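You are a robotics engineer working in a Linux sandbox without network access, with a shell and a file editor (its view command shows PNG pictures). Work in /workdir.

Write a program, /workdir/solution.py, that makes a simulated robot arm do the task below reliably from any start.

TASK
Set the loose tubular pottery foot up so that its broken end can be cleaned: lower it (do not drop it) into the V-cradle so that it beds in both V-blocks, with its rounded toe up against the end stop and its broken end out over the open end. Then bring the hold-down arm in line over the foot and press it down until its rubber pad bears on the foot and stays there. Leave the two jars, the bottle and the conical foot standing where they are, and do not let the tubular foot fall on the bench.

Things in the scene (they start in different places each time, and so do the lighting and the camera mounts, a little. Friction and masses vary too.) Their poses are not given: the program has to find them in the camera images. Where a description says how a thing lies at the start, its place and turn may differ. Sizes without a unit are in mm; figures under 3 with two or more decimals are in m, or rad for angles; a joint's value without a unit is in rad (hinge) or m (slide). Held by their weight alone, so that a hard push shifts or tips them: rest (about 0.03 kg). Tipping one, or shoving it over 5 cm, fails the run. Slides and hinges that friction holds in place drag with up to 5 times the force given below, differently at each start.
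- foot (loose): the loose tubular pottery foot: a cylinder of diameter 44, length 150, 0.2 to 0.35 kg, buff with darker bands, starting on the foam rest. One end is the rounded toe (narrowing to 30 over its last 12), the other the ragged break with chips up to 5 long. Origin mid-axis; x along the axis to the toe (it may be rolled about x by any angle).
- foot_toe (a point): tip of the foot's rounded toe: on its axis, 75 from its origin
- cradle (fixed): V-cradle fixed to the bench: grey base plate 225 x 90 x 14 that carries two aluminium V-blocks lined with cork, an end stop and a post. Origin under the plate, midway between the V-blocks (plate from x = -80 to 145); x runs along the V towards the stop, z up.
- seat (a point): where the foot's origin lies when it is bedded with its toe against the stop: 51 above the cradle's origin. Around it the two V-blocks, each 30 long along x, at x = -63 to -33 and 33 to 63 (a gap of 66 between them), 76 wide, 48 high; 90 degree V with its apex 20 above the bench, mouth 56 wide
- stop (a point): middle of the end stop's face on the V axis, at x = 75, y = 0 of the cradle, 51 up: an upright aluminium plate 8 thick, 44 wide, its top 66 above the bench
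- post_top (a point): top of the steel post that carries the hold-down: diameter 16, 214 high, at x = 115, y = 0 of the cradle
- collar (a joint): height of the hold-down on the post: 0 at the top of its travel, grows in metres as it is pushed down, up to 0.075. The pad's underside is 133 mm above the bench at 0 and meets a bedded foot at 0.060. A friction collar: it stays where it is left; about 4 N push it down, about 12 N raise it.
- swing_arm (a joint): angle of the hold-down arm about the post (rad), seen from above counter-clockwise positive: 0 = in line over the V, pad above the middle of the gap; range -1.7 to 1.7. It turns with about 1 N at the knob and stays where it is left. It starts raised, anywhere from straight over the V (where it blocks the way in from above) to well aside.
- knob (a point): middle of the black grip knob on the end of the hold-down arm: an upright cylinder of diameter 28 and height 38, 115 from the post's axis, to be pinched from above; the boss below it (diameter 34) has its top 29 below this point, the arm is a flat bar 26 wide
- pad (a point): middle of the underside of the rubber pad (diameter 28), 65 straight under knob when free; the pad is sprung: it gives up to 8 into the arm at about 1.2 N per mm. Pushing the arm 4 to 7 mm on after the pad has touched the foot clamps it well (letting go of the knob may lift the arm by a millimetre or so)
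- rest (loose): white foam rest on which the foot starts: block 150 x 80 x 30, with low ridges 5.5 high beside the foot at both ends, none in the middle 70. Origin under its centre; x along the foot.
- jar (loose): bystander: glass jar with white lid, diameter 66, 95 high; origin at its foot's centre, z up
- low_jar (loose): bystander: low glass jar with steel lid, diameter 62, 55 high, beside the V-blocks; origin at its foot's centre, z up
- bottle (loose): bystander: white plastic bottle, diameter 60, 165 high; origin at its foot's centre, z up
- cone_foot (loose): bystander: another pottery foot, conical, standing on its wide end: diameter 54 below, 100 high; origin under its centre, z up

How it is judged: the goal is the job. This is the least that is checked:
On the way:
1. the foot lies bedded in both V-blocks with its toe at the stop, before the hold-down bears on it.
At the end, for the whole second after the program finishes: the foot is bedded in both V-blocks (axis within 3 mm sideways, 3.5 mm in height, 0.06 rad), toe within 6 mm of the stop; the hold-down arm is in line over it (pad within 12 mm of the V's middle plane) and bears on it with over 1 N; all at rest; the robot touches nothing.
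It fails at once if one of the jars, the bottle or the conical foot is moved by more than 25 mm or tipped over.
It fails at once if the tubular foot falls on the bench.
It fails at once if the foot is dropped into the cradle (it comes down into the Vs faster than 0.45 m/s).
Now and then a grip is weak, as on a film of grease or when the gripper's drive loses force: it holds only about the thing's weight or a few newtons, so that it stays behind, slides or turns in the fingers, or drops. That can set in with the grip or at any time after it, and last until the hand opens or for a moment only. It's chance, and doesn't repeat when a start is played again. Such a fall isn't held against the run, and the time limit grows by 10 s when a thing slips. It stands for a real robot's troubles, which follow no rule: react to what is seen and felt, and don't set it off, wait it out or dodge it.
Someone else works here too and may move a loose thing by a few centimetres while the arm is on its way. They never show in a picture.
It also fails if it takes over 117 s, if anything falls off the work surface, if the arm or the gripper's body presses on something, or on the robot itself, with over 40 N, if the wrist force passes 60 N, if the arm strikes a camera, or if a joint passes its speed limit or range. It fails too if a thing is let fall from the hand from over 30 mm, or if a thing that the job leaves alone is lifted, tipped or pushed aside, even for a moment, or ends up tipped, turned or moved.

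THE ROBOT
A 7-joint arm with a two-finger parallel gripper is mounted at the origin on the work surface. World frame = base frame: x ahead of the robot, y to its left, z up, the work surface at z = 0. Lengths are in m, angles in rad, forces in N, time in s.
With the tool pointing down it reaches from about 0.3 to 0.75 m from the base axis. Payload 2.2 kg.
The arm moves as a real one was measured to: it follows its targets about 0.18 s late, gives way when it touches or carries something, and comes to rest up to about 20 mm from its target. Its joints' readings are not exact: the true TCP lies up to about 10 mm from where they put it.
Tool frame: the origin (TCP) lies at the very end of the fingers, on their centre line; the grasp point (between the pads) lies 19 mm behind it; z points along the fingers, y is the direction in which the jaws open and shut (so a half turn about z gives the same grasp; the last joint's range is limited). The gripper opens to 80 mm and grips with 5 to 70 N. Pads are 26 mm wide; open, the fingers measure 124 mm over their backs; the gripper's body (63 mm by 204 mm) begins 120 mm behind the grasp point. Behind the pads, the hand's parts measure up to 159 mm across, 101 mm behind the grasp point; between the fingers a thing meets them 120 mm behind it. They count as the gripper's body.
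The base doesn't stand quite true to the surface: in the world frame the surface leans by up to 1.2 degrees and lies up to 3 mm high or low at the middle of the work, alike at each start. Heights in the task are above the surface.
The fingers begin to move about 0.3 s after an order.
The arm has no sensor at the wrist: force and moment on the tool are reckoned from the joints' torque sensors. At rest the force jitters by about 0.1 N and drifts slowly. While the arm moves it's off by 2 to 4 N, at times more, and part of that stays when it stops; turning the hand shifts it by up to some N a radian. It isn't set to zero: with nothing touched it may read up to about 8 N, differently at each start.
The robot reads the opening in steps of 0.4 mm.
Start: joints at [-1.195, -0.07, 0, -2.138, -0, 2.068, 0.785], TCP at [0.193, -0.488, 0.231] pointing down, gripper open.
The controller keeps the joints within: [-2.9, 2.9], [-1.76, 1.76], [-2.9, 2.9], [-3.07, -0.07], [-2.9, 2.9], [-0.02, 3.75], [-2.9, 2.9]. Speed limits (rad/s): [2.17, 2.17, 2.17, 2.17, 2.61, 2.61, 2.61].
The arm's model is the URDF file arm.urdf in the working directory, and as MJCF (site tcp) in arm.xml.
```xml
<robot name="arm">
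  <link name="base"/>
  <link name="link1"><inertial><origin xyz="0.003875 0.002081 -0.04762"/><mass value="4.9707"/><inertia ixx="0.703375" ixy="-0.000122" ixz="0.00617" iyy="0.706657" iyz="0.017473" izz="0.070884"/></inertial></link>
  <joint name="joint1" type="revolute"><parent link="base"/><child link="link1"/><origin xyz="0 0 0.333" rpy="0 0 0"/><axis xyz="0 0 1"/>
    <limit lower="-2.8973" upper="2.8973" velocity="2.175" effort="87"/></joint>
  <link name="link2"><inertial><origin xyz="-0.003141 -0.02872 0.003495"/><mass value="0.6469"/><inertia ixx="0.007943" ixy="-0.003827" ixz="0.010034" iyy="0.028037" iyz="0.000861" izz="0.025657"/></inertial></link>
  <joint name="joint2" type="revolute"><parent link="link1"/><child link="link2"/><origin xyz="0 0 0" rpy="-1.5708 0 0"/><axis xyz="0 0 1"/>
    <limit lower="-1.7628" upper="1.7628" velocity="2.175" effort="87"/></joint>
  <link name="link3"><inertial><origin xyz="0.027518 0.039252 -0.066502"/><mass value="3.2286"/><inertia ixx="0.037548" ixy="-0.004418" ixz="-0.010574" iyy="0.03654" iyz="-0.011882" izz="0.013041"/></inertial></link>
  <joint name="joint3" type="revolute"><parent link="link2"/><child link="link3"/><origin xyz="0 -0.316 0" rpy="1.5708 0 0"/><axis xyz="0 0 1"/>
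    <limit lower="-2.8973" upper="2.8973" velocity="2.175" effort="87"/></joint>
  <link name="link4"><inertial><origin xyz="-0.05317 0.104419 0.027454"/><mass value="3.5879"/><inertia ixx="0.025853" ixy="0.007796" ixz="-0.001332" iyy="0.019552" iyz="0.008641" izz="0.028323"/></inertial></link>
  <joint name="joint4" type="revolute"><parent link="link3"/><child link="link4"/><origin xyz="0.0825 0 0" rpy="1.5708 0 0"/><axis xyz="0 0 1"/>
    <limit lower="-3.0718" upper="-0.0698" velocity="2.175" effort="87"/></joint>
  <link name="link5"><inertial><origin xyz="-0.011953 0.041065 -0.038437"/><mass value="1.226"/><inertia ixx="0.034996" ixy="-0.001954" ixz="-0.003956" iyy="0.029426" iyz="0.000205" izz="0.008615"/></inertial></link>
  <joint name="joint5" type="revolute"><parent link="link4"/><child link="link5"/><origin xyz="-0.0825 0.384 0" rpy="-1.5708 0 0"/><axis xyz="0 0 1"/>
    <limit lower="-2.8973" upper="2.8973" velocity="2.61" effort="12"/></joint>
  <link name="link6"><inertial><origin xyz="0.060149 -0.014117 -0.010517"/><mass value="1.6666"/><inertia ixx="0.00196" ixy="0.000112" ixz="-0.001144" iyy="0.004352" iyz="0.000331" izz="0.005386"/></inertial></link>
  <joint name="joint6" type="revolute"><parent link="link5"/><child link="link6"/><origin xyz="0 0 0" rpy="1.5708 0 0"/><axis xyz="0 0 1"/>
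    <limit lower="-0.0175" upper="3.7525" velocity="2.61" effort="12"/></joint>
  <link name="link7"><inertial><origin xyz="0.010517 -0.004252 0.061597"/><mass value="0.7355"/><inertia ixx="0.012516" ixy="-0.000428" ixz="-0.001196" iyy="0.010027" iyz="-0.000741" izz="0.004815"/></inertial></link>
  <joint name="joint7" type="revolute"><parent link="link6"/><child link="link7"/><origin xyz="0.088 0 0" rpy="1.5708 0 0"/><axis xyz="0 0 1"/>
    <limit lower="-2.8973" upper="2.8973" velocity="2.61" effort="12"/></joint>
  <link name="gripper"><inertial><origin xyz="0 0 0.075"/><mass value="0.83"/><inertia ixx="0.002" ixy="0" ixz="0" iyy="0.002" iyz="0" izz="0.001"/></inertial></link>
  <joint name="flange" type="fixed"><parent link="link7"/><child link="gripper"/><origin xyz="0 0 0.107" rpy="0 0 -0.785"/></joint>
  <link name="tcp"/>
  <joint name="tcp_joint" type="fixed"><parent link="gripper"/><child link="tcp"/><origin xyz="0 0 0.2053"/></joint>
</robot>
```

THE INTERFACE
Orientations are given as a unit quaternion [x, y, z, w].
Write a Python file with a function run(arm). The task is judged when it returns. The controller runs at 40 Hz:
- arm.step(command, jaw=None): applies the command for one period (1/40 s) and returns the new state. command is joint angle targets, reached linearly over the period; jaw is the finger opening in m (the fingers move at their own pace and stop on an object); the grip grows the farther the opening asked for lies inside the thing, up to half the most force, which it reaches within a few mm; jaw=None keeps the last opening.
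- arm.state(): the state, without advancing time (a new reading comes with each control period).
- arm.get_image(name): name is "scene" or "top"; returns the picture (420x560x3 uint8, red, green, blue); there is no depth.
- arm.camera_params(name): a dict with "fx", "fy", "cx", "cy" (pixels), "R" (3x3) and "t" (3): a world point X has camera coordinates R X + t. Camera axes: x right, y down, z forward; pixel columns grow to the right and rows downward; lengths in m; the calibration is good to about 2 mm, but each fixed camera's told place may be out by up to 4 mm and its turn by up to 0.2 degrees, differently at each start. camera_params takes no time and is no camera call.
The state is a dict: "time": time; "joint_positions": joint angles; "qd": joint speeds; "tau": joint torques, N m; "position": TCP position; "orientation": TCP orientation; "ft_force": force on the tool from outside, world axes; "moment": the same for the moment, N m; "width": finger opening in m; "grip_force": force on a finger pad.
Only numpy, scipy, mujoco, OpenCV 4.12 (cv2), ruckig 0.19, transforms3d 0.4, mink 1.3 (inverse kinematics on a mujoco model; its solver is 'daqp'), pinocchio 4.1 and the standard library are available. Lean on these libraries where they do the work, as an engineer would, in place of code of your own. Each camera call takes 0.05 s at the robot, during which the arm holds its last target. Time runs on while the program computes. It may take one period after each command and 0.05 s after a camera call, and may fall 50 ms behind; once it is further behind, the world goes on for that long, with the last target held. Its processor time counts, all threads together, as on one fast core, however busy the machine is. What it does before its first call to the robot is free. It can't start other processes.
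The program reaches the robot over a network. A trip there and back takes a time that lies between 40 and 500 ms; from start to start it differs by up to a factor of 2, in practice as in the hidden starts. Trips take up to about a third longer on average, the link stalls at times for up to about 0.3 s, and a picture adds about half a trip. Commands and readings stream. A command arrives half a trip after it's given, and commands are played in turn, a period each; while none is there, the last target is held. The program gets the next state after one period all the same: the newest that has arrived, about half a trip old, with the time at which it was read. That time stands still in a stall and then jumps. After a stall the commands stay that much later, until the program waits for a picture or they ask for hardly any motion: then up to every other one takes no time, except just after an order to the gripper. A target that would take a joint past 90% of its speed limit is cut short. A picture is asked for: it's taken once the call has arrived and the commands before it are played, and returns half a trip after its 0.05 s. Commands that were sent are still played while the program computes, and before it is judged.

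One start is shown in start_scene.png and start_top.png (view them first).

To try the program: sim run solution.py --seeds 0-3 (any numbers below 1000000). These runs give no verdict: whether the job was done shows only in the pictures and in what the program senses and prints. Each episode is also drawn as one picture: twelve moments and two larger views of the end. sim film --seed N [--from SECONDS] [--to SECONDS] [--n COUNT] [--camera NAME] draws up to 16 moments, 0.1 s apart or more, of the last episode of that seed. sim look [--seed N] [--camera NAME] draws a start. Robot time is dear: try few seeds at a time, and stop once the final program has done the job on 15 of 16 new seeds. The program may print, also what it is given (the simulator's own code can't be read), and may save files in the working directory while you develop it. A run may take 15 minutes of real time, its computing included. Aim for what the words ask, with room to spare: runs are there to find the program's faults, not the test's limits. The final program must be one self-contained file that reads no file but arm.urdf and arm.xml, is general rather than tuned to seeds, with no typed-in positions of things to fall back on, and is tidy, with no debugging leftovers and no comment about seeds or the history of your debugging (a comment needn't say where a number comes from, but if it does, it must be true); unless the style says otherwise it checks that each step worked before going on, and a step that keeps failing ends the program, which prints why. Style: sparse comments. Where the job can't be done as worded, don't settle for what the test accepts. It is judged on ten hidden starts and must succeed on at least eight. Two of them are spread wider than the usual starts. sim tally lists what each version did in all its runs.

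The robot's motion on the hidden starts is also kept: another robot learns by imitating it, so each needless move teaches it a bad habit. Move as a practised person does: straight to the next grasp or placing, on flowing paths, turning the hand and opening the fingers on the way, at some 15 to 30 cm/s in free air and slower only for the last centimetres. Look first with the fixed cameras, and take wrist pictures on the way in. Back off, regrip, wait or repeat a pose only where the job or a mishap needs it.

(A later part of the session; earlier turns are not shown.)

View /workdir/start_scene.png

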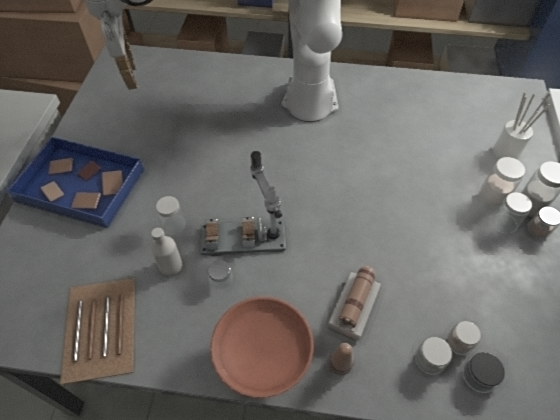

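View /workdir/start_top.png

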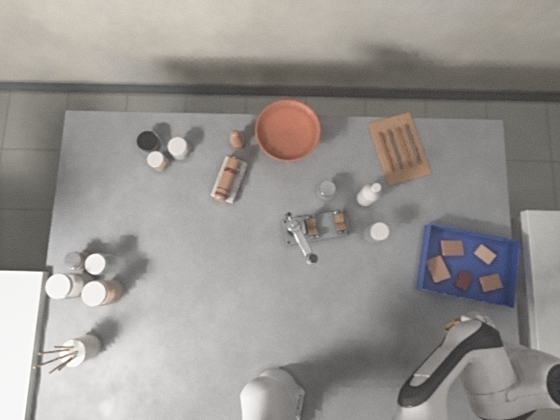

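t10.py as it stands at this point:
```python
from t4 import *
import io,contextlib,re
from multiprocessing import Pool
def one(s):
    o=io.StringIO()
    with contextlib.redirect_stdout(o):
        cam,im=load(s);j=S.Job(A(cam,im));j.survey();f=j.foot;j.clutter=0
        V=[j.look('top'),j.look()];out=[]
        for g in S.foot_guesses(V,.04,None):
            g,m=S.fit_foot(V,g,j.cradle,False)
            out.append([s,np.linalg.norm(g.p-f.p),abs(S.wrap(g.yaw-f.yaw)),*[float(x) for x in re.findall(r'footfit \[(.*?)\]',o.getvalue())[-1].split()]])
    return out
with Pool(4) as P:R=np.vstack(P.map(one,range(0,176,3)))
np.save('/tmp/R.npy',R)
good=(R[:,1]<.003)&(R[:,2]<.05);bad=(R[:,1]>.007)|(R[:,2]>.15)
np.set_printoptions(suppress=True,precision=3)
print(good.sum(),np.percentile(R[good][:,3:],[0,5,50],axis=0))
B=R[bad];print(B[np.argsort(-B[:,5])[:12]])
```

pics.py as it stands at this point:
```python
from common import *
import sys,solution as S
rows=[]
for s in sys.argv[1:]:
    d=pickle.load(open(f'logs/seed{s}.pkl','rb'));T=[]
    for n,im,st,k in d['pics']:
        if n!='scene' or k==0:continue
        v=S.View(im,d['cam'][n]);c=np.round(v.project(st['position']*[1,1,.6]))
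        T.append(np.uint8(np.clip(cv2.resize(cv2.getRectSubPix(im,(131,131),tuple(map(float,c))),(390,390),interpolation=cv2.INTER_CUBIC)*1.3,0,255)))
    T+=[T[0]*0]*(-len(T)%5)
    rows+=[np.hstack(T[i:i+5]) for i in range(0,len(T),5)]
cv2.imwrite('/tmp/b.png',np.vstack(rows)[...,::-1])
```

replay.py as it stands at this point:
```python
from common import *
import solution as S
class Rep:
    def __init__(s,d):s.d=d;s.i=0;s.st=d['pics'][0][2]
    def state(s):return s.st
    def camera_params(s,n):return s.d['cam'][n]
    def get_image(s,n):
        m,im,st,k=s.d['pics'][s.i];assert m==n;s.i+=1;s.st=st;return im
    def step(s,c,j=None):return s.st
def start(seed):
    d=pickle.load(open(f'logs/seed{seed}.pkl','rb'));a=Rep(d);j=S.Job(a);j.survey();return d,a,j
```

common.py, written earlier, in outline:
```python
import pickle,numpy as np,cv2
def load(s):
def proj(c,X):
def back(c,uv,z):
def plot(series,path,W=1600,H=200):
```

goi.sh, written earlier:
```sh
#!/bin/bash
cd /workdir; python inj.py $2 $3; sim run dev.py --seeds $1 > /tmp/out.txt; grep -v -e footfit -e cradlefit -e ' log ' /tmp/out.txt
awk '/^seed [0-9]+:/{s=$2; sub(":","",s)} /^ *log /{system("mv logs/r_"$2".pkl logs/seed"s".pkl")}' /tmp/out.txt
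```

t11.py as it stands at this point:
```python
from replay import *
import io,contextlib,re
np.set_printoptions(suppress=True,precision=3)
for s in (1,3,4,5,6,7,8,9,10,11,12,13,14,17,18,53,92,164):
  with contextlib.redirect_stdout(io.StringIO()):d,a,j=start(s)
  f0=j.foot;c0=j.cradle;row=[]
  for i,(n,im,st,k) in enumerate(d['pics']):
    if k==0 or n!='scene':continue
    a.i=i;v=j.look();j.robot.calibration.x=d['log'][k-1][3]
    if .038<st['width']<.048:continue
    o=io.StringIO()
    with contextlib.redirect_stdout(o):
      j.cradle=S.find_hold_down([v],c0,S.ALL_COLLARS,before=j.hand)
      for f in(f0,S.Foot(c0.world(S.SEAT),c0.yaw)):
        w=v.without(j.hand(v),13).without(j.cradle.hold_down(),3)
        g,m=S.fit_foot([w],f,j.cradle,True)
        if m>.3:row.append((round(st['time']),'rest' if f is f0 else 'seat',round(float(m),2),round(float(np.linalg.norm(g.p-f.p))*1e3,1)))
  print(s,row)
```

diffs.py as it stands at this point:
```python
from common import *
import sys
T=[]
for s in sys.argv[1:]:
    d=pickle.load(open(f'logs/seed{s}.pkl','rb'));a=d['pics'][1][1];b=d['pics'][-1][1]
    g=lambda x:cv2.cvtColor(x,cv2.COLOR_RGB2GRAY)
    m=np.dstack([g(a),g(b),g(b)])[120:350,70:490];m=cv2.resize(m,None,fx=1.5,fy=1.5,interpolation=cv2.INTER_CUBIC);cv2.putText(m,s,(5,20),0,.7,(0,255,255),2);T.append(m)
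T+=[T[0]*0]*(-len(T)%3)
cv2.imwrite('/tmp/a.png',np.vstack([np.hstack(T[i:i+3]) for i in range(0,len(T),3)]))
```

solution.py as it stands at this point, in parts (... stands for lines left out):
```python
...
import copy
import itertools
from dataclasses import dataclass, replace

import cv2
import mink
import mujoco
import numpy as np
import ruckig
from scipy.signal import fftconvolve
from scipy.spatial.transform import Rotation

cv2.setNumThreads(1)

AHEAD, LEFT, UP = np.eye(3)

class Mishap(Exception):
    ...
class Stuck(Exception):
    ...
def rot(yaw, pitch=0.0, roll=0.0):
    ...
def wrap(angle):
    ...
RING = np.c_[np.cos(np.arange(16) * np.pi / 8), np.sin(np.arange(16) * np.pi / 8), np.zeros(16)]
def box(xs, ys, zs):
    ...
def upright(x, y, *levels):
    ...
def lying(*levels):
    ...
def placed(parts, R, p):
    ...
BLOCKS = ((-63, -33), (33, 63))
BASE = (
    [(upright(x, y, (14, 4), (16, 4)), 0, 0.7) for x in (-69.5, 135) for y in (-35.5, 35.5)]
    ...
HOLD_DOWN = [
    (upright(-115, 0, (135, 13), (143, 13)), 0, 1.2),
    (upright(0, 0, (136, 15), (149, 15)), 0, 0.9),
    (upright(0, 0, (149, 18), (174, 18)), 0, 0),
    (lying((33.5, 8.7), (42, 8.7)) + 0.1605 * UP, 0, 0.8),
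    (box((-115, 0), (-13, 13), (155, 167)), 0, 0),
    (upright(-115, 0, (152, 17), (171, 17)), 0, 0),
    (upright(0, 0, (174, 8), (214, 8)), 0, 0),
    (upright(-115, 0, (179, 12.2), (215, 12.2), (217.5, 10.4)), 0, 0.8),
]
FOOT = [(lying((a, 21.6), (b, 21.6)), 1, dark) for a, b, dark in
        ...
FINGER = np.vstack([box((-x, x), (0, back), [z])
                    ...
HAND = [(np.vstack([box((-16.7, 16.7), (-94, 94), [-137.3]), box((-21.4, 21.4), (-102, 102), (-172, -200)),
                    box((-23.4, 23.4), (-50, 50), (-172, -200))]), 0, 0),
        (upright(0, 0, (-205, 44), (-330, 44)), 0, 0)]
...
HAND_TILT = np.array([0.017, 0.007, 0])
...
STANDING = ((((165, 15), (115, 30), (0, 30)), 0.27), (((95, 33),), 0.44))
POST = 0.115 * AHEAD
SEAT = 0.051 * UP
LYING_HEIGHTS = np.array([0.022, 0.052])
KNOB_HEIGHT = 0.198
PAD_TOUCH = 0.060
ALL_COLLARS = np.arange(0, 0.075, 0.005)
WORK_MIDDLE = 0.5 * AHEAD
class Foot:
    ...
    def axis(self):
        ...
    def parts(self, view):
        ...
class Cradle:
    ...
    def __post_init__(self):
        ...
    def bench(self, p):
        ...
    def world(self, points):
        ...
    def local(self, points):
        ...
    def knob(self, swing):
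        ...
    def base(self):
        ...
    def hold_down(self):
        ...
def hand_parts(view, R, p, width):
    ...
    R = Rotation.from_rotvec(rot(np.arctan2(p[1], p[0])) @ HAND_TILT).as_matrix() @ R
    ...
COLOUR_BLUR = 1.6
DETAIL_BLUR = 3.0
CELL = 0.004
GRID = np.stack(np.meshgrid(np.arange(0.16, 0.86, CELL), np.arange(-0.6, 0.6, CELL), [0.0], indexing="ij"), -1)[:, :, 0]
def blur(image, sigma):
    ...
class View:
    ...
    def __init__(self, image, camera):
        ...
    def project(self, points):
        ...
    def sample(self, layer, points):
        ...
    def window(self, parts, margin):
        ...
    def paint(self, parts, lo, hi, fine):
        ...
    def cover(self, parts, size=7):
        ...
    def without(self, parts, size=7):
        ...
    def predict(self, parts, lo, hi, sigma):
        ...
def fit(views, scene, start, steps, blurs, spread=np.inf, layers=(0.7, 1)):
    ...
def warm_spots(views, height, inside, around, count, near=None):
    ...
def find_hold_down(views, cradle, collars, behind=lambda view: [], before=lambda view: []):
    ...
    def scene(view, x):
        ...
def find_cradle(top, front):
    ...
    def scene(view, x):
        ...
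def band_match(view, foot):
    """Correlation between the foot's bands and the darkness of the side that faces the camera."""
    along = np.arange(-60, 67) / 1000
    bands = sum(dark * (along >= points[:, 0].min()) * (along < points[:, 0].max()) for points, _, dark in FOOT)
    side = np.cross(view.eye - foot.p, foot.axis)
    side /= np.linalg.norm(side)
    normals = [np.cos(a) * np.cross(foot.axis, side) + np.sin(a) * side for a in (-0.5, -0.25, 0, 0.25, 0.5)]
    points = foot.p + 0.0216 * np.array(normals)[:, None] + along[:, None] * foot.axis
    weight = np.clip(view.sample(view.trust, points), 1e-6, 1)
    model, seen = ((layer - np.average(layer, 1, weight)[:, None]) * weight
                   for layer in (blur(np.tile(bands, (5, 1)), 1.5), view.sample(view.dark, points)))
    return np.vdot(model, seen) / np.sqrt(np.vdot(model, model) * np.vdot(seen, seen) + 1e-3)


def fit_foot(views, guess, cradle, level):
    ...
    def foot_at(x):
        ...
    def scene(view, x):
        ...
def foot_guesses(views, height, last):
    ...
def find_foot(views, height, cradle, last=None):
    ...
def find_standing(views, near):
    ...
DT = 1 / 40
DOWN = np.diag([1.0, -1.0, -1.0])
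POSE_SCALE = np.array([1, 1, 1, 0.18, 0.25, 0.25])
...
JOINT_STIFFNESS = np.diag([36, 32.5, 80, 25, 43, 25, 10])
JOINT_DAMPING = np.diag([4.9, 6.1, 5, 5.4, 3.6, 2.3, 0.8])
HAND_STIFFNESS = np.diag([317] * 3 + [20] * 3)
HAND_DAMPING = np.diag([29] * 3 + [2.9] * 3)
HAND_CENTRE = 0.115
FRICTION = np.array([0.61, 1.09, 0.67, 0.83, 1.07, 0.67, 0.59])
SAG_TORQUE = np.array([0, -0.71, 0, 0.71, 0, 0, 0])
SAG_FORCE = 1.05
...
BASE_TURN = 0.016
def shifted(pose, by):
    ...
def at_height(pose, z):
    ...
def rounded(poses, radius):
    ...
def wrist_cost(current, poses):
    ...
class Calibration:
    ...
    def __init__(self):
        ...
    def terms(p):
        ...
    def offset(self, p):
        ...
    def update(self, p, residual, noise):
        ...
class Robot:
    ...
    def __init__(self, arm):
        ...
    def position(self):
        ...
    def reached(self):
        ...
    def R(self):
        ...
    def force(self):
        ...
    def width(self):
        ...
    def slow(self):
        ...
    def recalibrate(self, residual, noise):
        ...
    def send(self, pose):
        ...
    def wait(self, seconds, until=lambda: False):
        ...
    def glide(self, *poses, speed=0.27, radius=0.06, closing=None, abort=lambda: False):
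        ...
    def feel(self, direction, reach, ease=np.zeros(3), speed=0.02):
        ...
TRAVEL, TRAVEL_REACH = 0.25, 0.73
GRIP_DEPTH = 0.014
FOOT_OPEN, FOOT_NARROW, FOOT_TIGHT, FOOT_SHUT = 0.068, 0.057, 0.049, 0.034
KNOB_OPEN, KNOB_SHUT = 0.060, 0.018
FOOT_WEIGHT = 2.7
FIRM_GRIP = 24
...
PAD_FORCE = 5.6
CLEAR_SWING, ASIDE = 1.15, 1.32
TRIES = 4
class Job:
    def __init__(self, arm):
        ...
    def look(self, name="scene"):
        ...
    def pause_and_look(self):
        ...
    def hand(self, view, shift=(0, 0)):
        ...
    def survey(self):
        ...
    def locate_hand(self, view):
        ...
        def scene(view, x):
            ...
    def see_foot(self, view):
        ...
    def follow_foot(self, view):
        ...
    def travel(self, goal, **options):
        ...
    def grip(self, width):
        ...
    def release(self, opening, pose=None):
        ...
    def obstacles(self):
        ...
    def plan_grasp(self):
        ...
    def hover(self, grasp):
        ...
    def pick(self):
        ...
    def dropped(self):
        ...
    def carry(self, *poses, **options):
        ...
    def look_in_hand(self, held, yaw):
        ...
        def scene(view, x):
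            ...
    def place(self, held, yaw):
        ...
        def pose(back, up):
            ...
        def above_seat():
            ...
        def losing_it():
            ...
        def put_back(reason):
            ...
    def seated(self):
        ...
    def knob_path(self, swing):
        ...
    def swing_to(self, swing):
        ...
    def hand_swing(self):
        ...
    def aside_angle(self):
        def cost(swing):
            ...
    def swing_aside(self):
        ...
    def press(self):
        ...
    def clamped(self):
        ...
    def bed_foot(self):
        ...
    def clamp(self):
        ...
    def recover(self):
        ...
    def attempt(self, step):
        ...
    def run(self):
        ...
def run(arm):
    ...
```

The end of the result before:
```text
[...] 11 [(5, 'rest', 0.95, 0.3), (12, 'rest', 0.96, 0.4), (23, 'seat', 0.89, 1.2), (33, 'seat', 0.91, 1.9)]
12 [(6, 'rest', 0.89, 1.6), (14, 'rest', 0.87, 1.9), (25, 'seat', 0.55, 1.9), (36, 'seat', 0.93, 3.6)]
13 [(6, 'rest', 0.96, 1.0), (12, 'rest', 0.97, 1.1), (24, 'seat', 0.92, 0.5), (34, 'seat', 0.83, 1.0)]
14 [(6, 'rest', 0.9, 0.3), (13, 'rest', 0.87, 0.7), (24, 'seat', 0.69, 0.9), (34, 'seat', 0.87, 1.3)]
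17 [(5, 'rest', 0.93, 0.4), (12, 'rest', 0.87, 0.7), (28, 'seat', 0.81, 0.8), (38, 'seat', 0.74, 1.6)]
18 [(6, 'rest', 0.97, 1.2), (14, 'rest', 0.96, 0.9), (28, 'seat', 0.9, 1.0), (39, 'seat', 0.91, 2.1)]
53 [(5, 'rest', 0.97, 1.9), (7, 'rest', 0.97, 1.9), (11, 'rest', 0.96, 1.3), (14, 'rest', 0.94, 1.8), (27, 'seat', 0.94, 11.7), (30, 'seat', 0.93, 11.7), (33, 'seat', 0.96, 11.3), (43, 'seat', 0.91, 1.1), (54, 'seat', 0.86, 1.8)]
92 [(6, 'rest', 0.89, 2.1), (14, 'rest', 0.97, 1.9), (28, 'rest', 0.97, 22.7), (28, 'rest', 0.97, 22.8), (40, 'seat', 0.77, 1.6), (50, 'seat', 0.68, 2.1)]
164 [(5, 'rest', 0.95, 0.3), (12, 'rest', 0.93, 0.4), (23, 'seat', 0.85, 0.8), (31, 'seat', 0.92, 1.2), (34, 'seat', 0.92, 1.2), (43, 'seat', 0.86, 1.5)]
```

```bash
cd /workdir && python - <<'E'
s=open('solution.py').read()
s=s.replace('''    model, seen = ((layer - np.average(layer, 1, weight)[:, None]) * weight
''','''    model, seen = ((layer - blur(layer * weight, 9) / blur(weight, 9)) * weight
''')
open('solution.py','w').write(s)
E
sed -i "s/round(float(m),2),/round(float(m),2),re.findall(r'footfit (.*)',o.getvalue())[-1],/; s/if m>.3:/if m>.3 and f is not f0:/" t11.py; python t11.py; python t10.py
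```

```text
1 [(24, 'seat', 0.72, '[0.99 0.52 0.74]', 0.7), (34, 'seat', 0.69, '[0.99 0.52 0.71]', 1.5)]
3 [(33, 'seat', 0.84, '[0.99 0.56 0.85]', 1.5), (42, 'seat', 0.43, '[0.99 0.41 0.45]', 3.7)]
Traceback (most recent call last):
  File "/workdir/t11.py", line 16, in <module>
    g,m=S.fit_foot([w],f,j.cradle,True)
        ~~~~~~~~~~^^^^^^^^^^^^^^^^^^^^^
  File "/workdir/solution.py", line 335, in fit_foot
    start = np.array([*guess.p[:2], guess.yaw, guess.p[2], guess.pitch])
                       ^^^^^^^
AttributeError: 'NoneType' object has no attribute 'p'
multiprocessing.pool.RemoteTraceback: 
"""
Traceback (most recent call last):
  File "/workdir/t10.py", line 11, in one
    out.append([s,np.linalg.norm(g.p-f.p),abs(S.wrap(g.yaw-f.yaw)),*[float(x) for x in re.findall(r'footfit \[(.*?)\]',o.getvalue())[-1].split()]])
                                     ^^^
AttributeError: 'NoneType' object has no attribute 'p'
"""

The above exception was the direct cause of the following exception:

Traceback (most recent call last):
  File "/workdir/t10.py", line 13, in <module>
    with Pool(4) as P:R=np.vstack(P.map(one,range(0,176,3)))
                                  ~~~~~^^^^^^^^^^^^^^^^^^^^
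AttributeError: 'NoneType' object has no attribute 'p'
```

```bash
cd /workdir && python - <<'E'
s=open('solution.py').read()
s=s.replace('''    model, seen = ((layer - blur(layer * weight, 9) / blur(weight, 9)) * weight
                   for layer in (blur(np.tile(bands, (5, 1)), 1.5), view.sample(view.dark, points)))
''','''    model, seen = ((layer - gaussian_filter1d(layer * weight, 12) / gaussian_filter1d(weight, 12)) * weight
                   for layer in (gaussian_filter1d(bands, 1.5), view.sample(view.dark, points)))
''').replace("from scipy.signal","from scipy.ndimage import gaussian_filter1d\nfrom scipy.signal")
open('solution.py','w').write(s)
E
python t11.py; python t10.py; python pics.py 12 14 92
```

View /tmp/b.png

```text
1 [(24, 'seat', 0.95, '[0.99 0.52 0.97]', 0.7), (34, 'seat', 0.94, '[0.99 0.52 0.96]', 1.5)]
3 [(33, 'seat', 0.94, '[0.99 0.56 0.95]', 1.5), (42, 'seat', 0.93, '[0.99 0.41 0.94]', 3.7)]
4 [(23, 'seat', 0.95, '[0.99 0.61 0.97]', 1.0), (34, 'seat', 0.91, '[0.99 0.57 0.93]', 1.8)]
5 [(26, 'seat', 0.95, '[0.99 0.53 0.97]', 0.6), (37, 'seat', 0.91, '[0.99 0.52 0.94]', 1.1)]
6 [(23, 'seat', 0.95, '[0.99 0.58 0.96]', 0.7), (33, 'seat', 0.93, '[0.99 0.62 0.95]', 1.4)]
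7 [(25, 'seat', 0.93, '[0.99 0.61 0.95]', 1.2), (34, 'seat', 0.92, '[0.99 0.6  0.94]', 1.4)]
8 [(23, 'seat', 0.96, '[1.   0.59 0.97]', 0.6), (32, 'seat', 0.94, '[1.   0.53 0.95]', 1.4)]
9 [(27, 'seat', 0.96, '[0.99 0.53 0.98]', 0.8), (37, 'seat', 0.89, '[0.99 0.49 0.91]', 1.0)]
10 [(22, 'seat', 0.92, '[0.99 0.57 0.95]', 1.3), (33, 'seat', 0.89, '[0.98 0.52 0.92]', 2.1)]
11 [(23, 'seat', 0.95, '[0.99 0.63 0.97]', 1.2), (33, 'seat', 0.94, '[0.99 0.6  0.96]', 1.9)]
12 [(25, 'seat', 0.92, '[0.99 0.57 0.94]', 1.9), (36, 'seat', 0.94, '[0.99 0.48 0.96]', 3.6)]
13 [(24, 'seat', 0.96, '[0.99 0.53 0.97]', 0.5), (34, 'seat', 0.9, '[0.99 0.53 0.91]', 1.0)]
14 [(24, 'seat', 0.89, '[0.99 0.44 0.91]', 0.9), (34, 'seat', 0.89, '[0.99 0.42 0.91]', 1.3)]
17 [(28, 'seat', 0.94, '[0.99 0.58 0.96]', 0.8), (38, 'seat', 0.92, '[0.99 0.57 0.94]', 1.6)]
18 [(28, 'seat', 0.95, '[0.99 0.58 0.96]', 1.0), (39, 'seat', 0.95, '[0.99 0.55 0.96]', 2.1)]
53 [(27, 'seat', 0.96, '[0.99 0.65 0.98]', 11.7), (30, 'seat', 0.96, '[0.99 0.65 0.98]', 11.7), (33, 'seat', 0.97, '[0.99 0.57 0.99]', 11.3), (43, 'seat', 0.96, '[0.99 0.63 0.98]', 1.1), (54, 'seat', 0.92, '[0.99 0.59 0.94]', 1.8)]
92 [(40, 'seat', 0.94, '[0.99 0.62 0.96]', 1.6), (50, 'seat', 0.92, '[0.99 0.56 0.93]', 2.1)]
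164 [(23, 'seat', 0.92, '[1.   0.57 0.93]', 0.8), (31, 'seat', 0.94, '[1.   0.54 0.95]', 1.2), (34, 'seat', 0.94, '[1.   0.54 0.95]', 1.2), (43, 'seat', 0.94, '[1.   0.56 0.94]', 1.5)]
295 [[0.97  0.07  0.58 ]
 [0.98  0.397 0.86 ]
 [0.99  0.62  0.96 ]]
[[114.      0.024   3.132   0.9     0.5     0.72 ]
 [ 30.      0.01    0.006   0.97    0.38    0.69 ]
 [105.      0.023   3.122   0.89    0.49    0.68 ]
 [  3.      0.062   3.127   0.93    0.4     0.65 ]
 [129.      0.021   3.109   0.9     0.44    0.65 ]
 [ 51.      0.022   3.107   0.91    0.43    0.63 ]
 [ 93.      0.022   3.125   0.9     0.4     0.62 ]
 [ 15.      0.022   3.101   0.9     0.43    0.62 ]
 [ 99.      0.061   3.133   0.9     0.42    0.61 ]
 [ 66.      0.021   3.125   0.9     0.41    0.61 ]
 [150.      0.063   3.074   0.89    0.34    0.6  ]
 [141.      0.022   3.14    0.9     0.43    0.59 ]]
```

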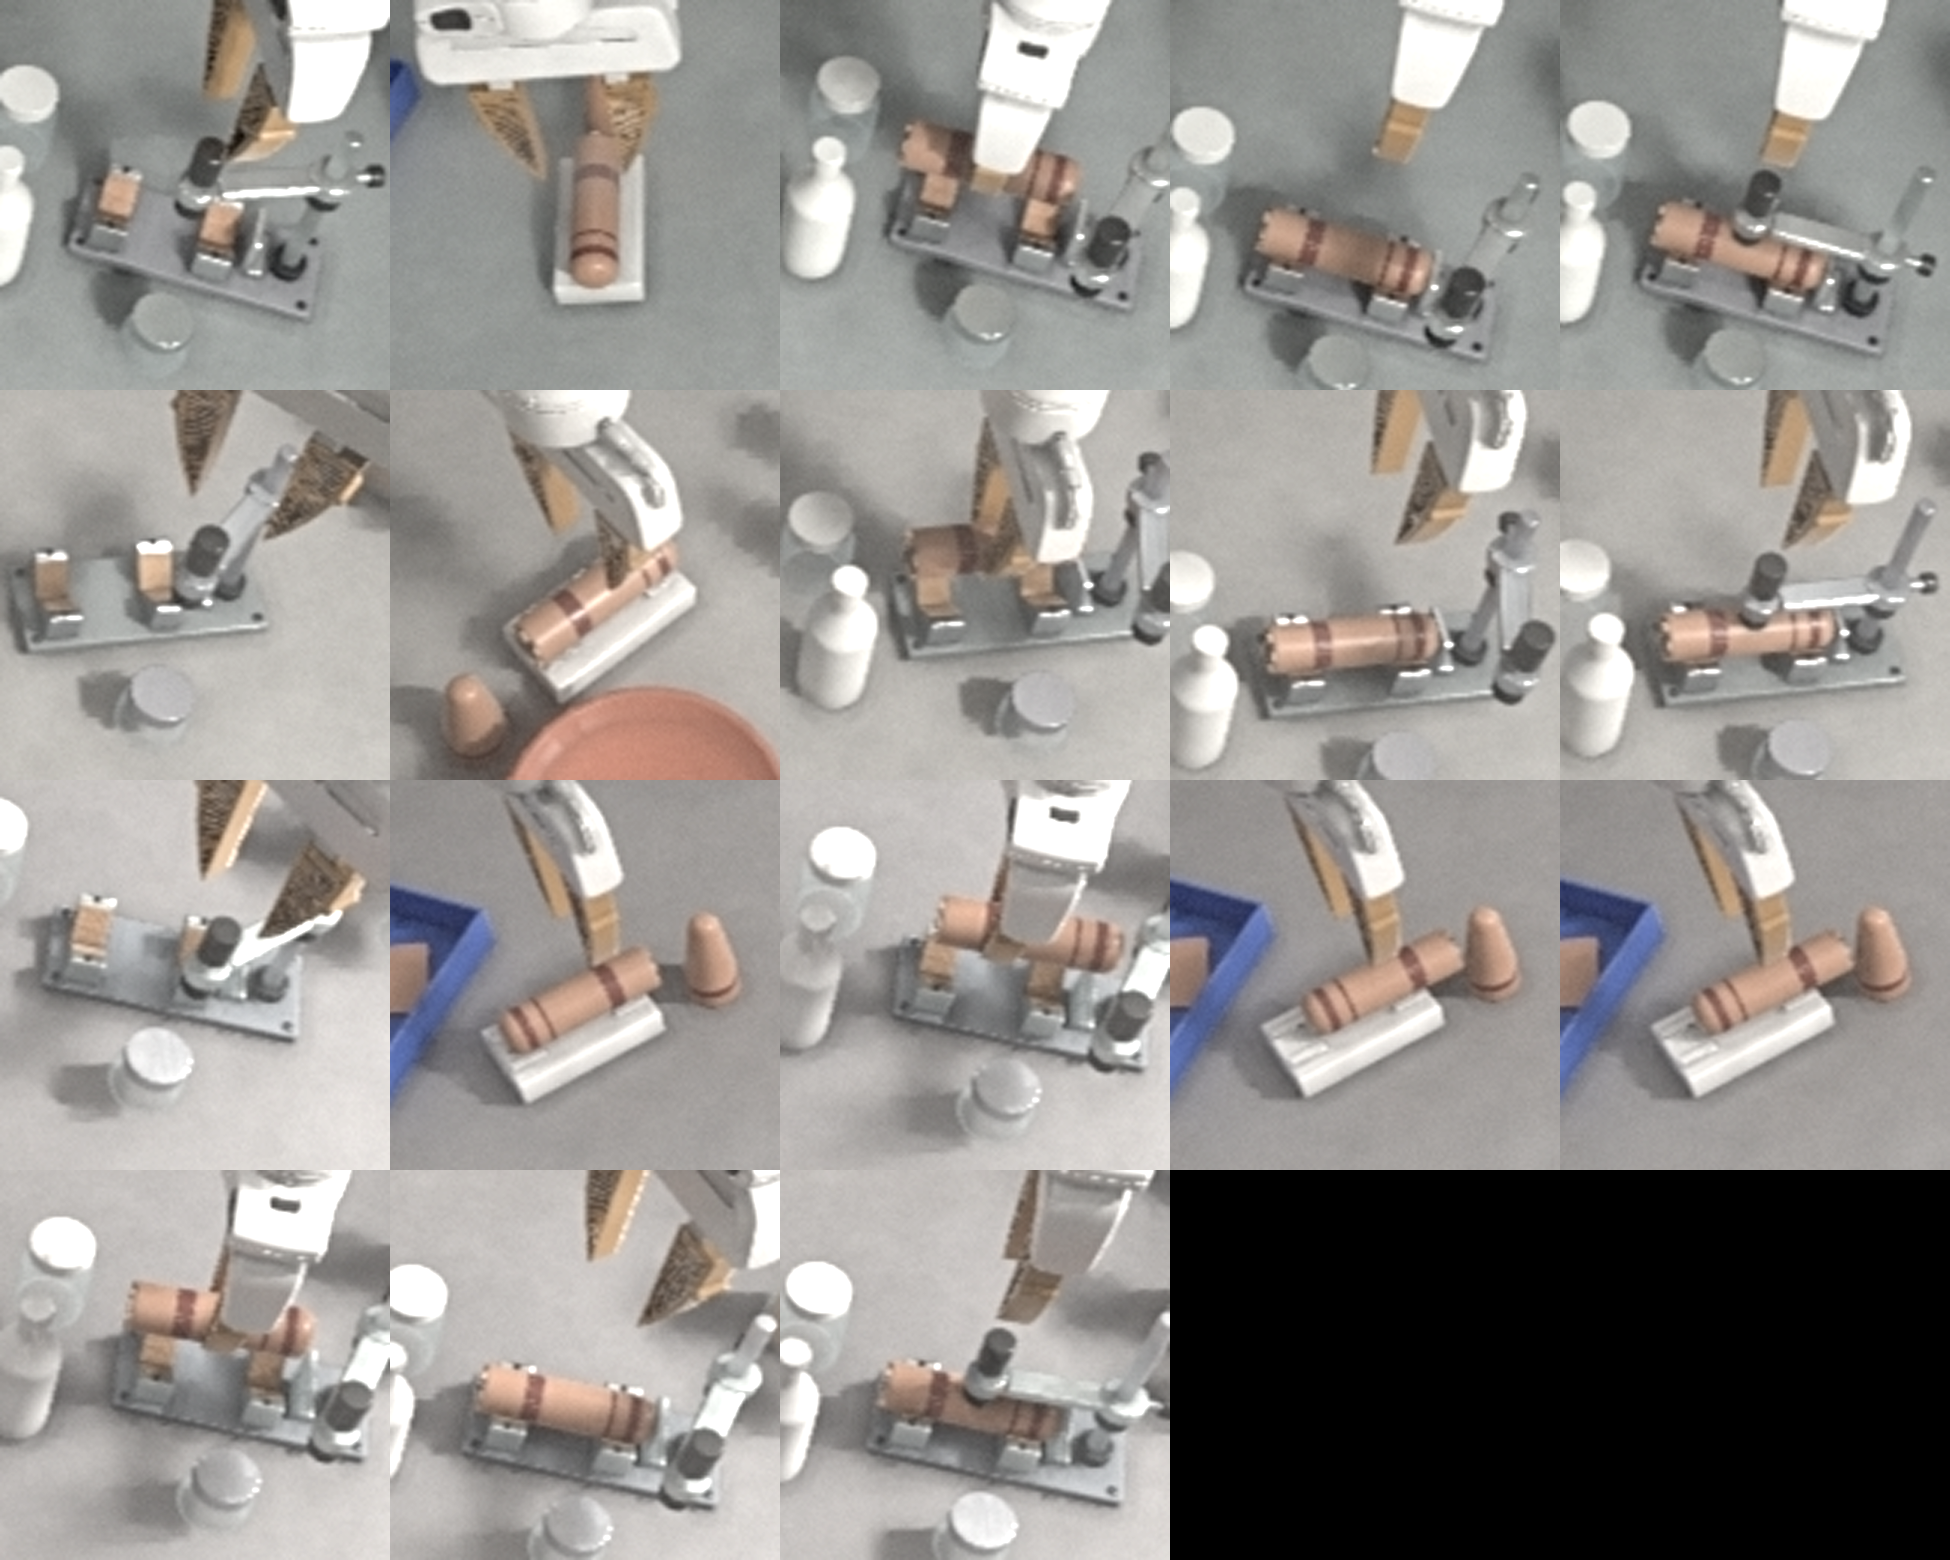

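```bash
cd /workdir && sed -i "s/if m>.3 and f is not f0:/if m>.3 and f is f0:/; s/re.findall(r'footfit (.\*)',o.getvalue())\[-1\],//" t11.py; python t11.py; python t7.py | tail -25
cat > t12.py <<'E'
from replay import *
import io,contextlib,time
rng=np.random.default_rng(1);E=[]
for s in (1,3,4,5,6,7,8,9,10,11,12,13,14,17,18,92,164):
  with contextlib.redirect_stdout(io.StringIO()):
    d,a,j=start(s);f0=j.foot;c0=j.cradle
    i=[i for i,(n,im,st,k) in enumerate(d['pics']) if k and np.linalg.norm((st['position']-f0.p)[:2])<.04][0]
    a.i=i;v=j.look();j.robot.calibration.x=d['log'][d['pics'][i][3]-1][3]
    j.cradle=S.find_hold_down([v],c0,S.ALL_COLLARS,before=j.hand);ref=j.see_foot(v)
    for _ in range(8):
        an=rng.uniform(0,7);j.foot=S.Foot(f0.p+rng.uniform(.015,.05)*np.r_[np.cos(an),np.sin(an),0],f0.yaw+rng.uniform(-.3,.3))
        t=time.process_time();g=j.see_foot(v);t=time.process_time()-t
        E.append([s,9,9,t] if g is None else [s,np.linalg.norm(g.p-ref.p)*1e3,abs(S.wrap(g.yaw-ref.yaw)),t])
E=np.array(E);np.set_printoptions(suppress=True,precision=3);print(len(E),E[np.argsort(-E[:,1])[:6]],E[:,2].max(),np.percentile(E[:,3],[50,100]))
E
python t12.py
```

```bash
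cd /workdir && ./goi.sh 16 bench
```

```text
1 [(6, 'rest', 0.96, 0.8), (13, 'rest', 0.97, 0.9)]
3 [(6, 'rest', 0.95, 0.8), (13, 'rest', 0.96, 0.7), (19, 'rest', 0.95, 1.5), (22, 'rest', 0.96, 1.5)]
4 [(5, 'rest', 0.96, 0.9), (12, 'rest', 0.96, 1.1)]
5 [(6, 'rest', 0.97, 0.5), (14, 'rest', 0.98, 0.7)]
6 [(5, 'rest', 0.94, 0.4), (12, 'rest', 0.93, 0.6)]
7 [(6, 'rest', 0.93, 2.1), (14, 'rest', 0.92, 2.0)]
8 [(5, 'rest', 0.95, 0.4), (12, 'rest', 0.95, 0.8)]
9 [(6, 'rest', 0.93, 1.5), (14, 'rest', 0.92, 1.2)]
10 [(4, 'rest', 0.94, 0.7), (11, 'rest', 0.92, 1.4)]
11 [(5, 'rest', 0.95, 0.3), (12, 'rest', 0.97, 0.4)]
12 [(6, 'rest', 0.89, 1.6), (14, 'rest', 0.91, 1.9)]
13 [(6, 'rest', 0.96, 1.0), (12, 'rest', 0.97, 1.1)]
14 [(6, 'rest', 0.9, 0.3), (13, 'rest', 0.89, 0.7)]
17 [(5, 'rest', 0.94, 0.4), (12, 'rest', 0.93, 0.7)]
18 [(6, 'rest', 0.97, 1.2), (14, 'rest', 0.97, 0.9)]
53 [(5, 'rest', 0.97, 1.9), (7, 'rest', 0.96, 1.9), (11, 'rest', 0.96, 1.3), (14, 'rest', 0.96, 1.8)]
92 [(6, 'rest', 0.98, 2.1), (14, 'rest', 0.97, 1.9), (28, 'rest', 0.97, 22.7), (28, 'rest', 0.97, 22.8)]
164 [(5, 'rest', 0.94, 0.3), (12, 'rest', 0.94, 0.4)]
176
[ 0.427 -0.275  1.271 -1.397 -0.001  0.421 -0.339  0.052 -2.269  0.     0.    -0.12   0.431 -1.397]
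[0.648 0.323 1.863 0.899 0.025 0.695 0.302 0.052 1.956 0.    0.001 0.    0.849 1.32 ]
31 [ 0.595  0.098  1.553  0.564  0.016  0.461 -0.22   0.052 -1.145  0.     0.     0.     0.849 -1.32 ]
100 [ 0.512 -0.065  1.293  0.036  0.003  0.488  0.193  0.052  1.822  0.     0.    -0.     0.81   1.32 ]
151 [ 0.574  0.109  1.671  0.638  0.016  0.649 -0.25   0.052  1.655  0.     0.    -0.     0.708  1.32 ]
164 [ 0.475 -0.08   1.364 -0.354 -0.     0.518  0.142  0.052 -1.727  0.     0.001 -0.12   0.546 -1.32 ]
165 [ 0.586 -0.221  1.831 -0.37   0.003  0.662  0.179  0.052  1.341  0.     0.    -0.     0.71  -1.32 ]
footfit [[0.97 0.97 0.98 0.98 0.98 0.98]
 [0.51 0.53 0.54 0.54 0.54 0.54]
 [0.86 0.91 0.91 0.92 0.92 0.92]] [100 149 104  41 139 174]
cradlefit [[0.85 0.88 0.91 0.92 0.93 0.93]
 [0.42 0.44 0.44 0.45 0.45 0.46]] [157  65 160  22 135  63]
7
rejected [0.66 0.67 0.67 0.67 0.67 0.68 0.7  0.71]
136 [[ 8.     0.296  0.     0.05 ]
 [14.     0.274  0.005  0.049]
 [ 8.     0.215  0.006  0.051]
 [13.     0.204  0.005  0.049]
 [14.     0.175  0.004  0.05 ]
 [14.     0.17   0.002  0.049]] 0.005588662380366927 [0.051 0.152]
```

```text
seed 16: ran (43.43 s, 1.17 s of it while the program computed)
  peaks (forces smoothed over 0.04 s; joint_speed as a share of its limit): {'wrist_N': 17.05, 'joint_speed': 0.64}
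  printed:
    survey [ 0.5989  0.1337 -0.0004] 1.477 [-0.014 -0.014] -1.224 0.0143 Foot(p=array([ 0.6292, -0.2765,  0.0576]), yaw=3.124414895855915, pitch=0.0)
    seated [-406.1  -69.6    1. ] 1.648
    foot Foot(p=array([ 0.6288, -0.2754,  0.0576]), yaw=3.108721737148249, pitch=0.0) 1.1
    hand 4.6 [ 3.7 13.7] [-0.7  3.7] [0.99 0.  ]
    shut 6.5 0.0412 35.0 [ 2.   0.6 -1.6]
    11.6 s: TEST on bench
    survey [ 0.5989  0.1337 -0.0004] 1.477 [-0.014 -0.014] -1.224 0.0142 Foot(p=array([ 0.6255, -0.348 ,  0.0285]), yaw=3.115567592418582, pitch=0.0)
    seated [-477.3  -72.3  -29. ] 1.639
    foot Foot(p=array([ 0.6254, -0.3456,  0.0285]), yaw=3.0820606834075055, pitch=0.0) 2.4
    hand 19.1 [ 4.  13.7] [-1.   0.1] [0.99 0.  ]
    shut 22.0 0.0408 31.1 [ 2.   0.5 -0.6]
    in hand [ 2.   0.  14.6] [ 0.5 -3.9 14.6 -0. ] [0.99 0.59]
    stop True 28.2 [ 1.2  1.3 57.5]
    bed True 29.0 [ 1.3 -0.5 52. ]
    foot Foot(p=array([0.5991, 0.1338, 0.0506]), yaw=1.464967769010001, pitch=0.0) 1.1
    seated [-0.5 -0.9 -0. ] -0.012
    hand 31.8 [-2.9 11.9] [ 1.4 -0.2] [0.98 0.  ]
    seated [-0.5 -0.9 -0. ] -0.012
    shut 34.4 0.0246 35.1 [ 1.5  0.4 -3. ]
    in line [  3.    1.4 166.3]
    press 39.3 3.9 9.3 14.9 [  2.9  -1.  116.5]
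    final 0.011 0.0635
    foot Foot(p=array([0.6001, 0.1338, 0.0506]), yaw=1.4185989129529513, pitch=0.0) 1.1
    seated [-0.4 -2.  -0. ] -0.058
seed 16 drawn, picture: /workdir/pics/film_44_16.png
1 run
```

View /workdir/pics/film_44_16.png

```bash
cd /workdir && sim tally | tail -4; python pics.py 16
```

View /tmp/b.png

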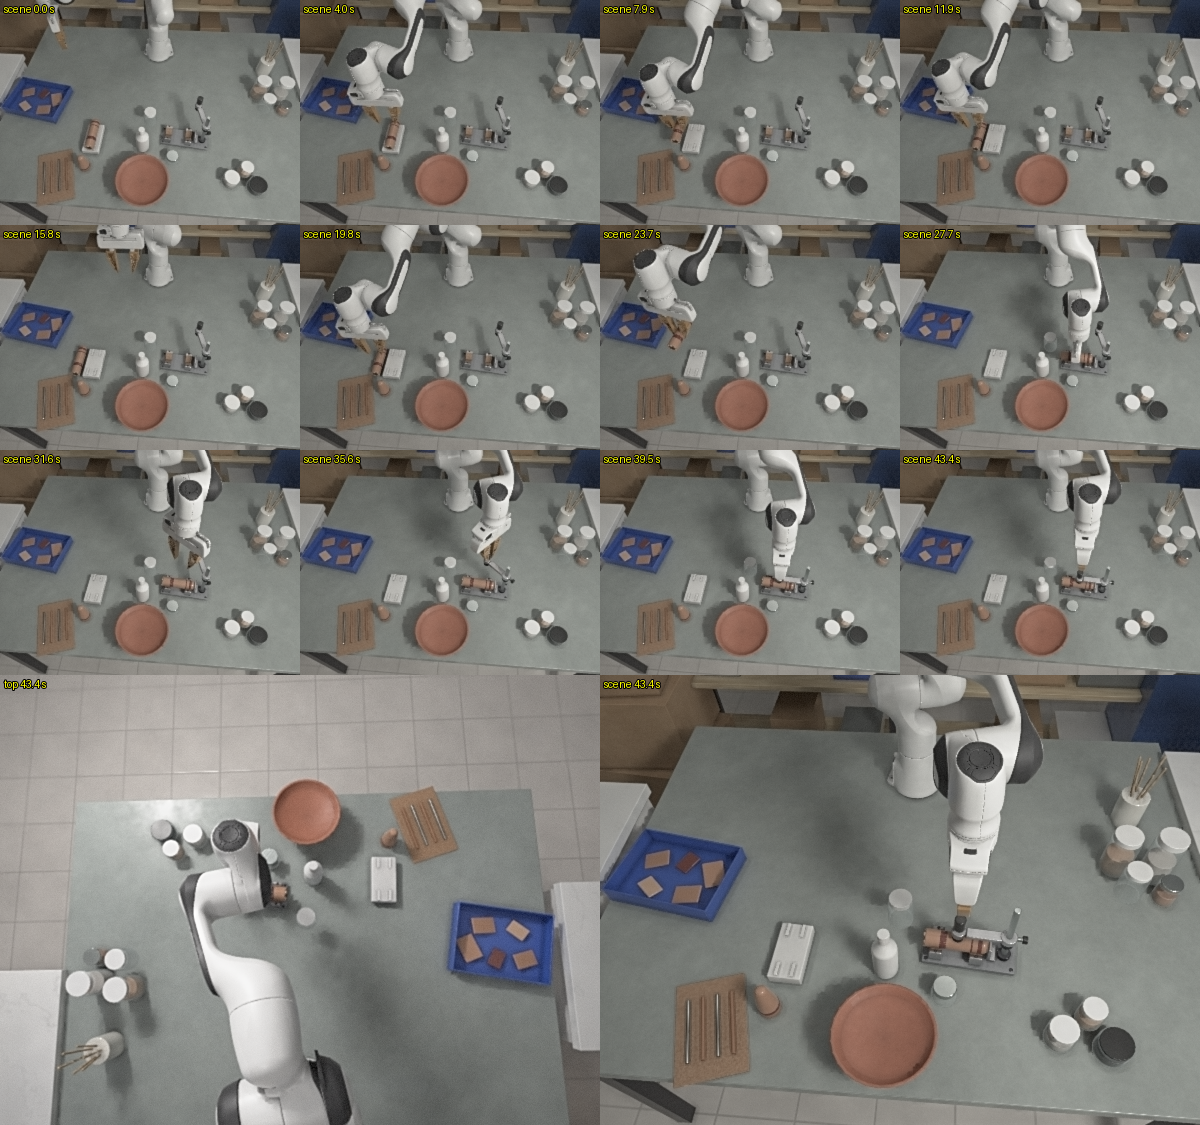

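```text
version 12, dev.py: 1 runs, on seeds 17; peak wrist force 19 N, highest fall 0 mm, largest shift of a thing to be left alone 0 mm
version 13, dev.py: 1 runs, on seeds 18; peak wrist force 19 N, highest fall 0 mm, largest shift of a thing to be left alone 1 mm
version 14, dev.py: 1 runs, on seeds 16; peak wrist force 17 N, highest fall 0 mm, largest shift of a thing to be left alone 12 mm
The program as it stands hasn't run.
```

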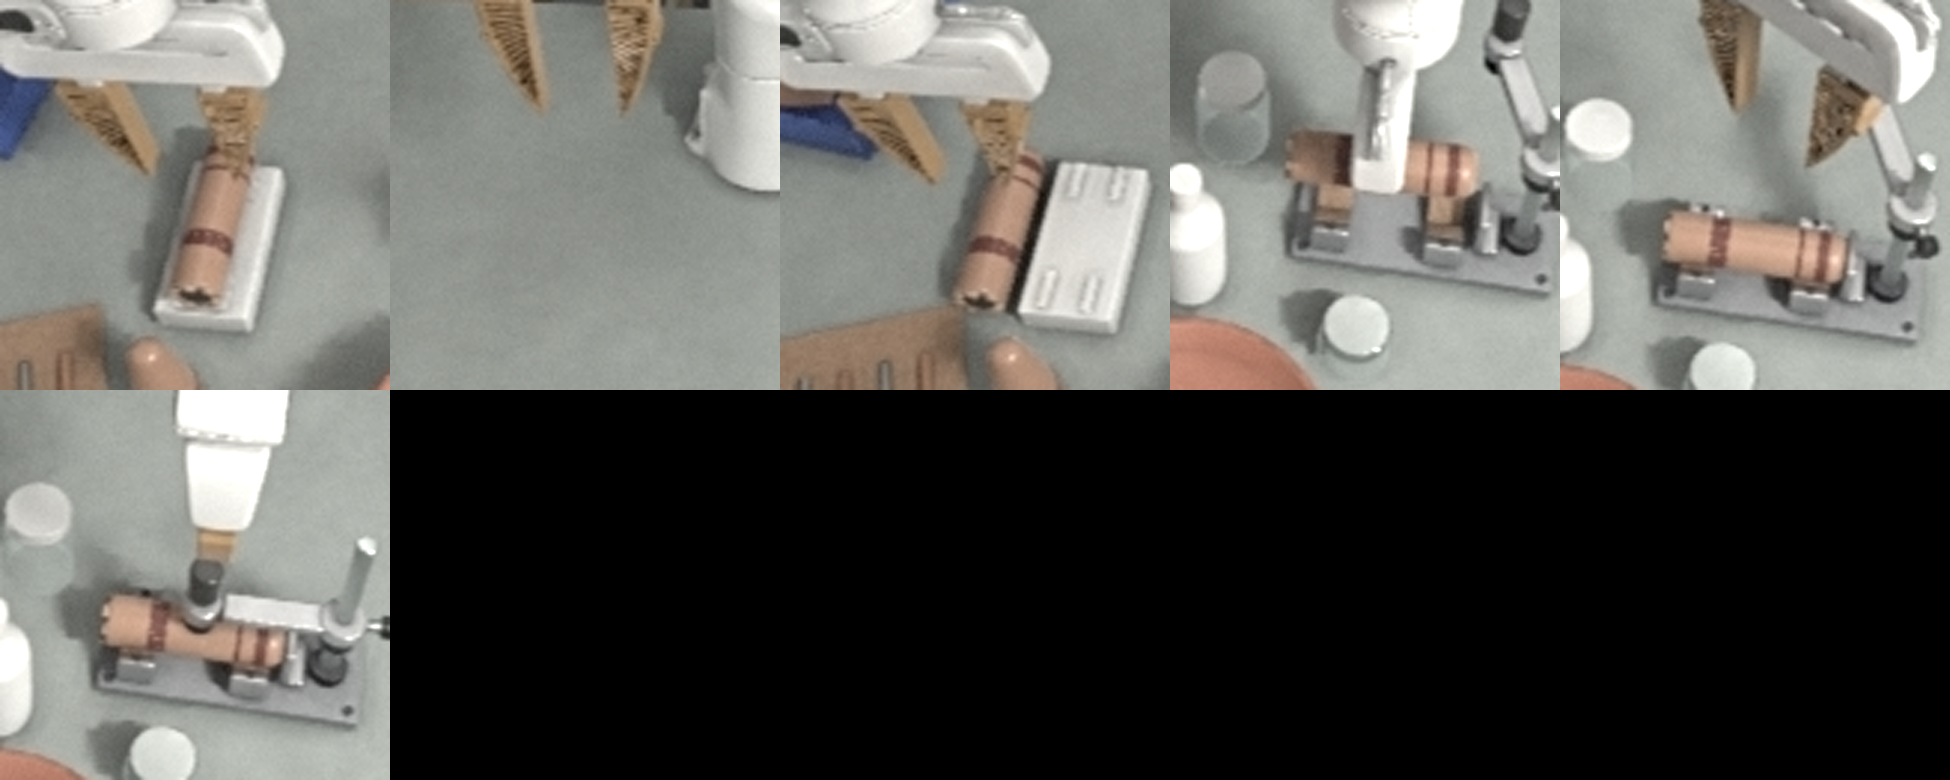

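```bash
cd /workdir && cat diffs.py; python - <<'E'
from common import *
import solution as S
rows=[]
from replay import start
import io,contextlib
T=[]
for s in (16,0,1,3,4,5,6,7,8,9,10,11,12,13,14):
    with contextlib.redirect_stdout(io.StringIO()):d,a,j=start(s)
    v=S.View(d['pics'][1][1],d['cam']['scene']);c=tuple(map(float,np.round(v.project(j.foot.p*[1,1,.4]))))
    A=cv2.cvtColor(d['pics'][1][1],cv2.COLOR_RGB2GRAY);B=cv2.cvtColor(d['pics'][-1][1],cv2.COLOR_RGB2GRAY)
    t=cv2.resize(cv2.getRectSubPix(np.dstack([B,B,A]),(111,111),c),(333,333),interpolation=cv2.INTER_CUBIC);cv2.putText(t,str(s),(2,20),0,.7,(0,255,255));T.append(t)
cv2.imwrite('/tmp/a.png',np.vstack([np.hstack(T[i:i+5]) for i in (0,5,10)]))
E
```

View /tmp/a.png

```text
from common import *
import sys
T=[]
for s in sys.argv[1:]:
    d=pickle.load(open(f'logs/seed{s}.pkl','rb'));a=d['pics'][1][1];b=d['pics'][-1][1]
    g=lambda x:cv2.cvtColor(x,cv2.COLOR_RGB2GRAY)
    m=np.dstack([g(a),g(b),g(b)])[120:350,70:490];m=cv2.resize(m,None,fx=1.5,fy=1.5,interpolation=cv2.INTER_CUBIC);cv2.putText(m,s,(5,20),0,.7,(0,255,255),2);T.append(m)
T+=[T[0]*0]*(-len(T)%3)
cv2.imwrite('/tmp/a.png',np.vstack([np.hstack(T[i:i+3]) for i in range(0,len(T),3)]))
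```

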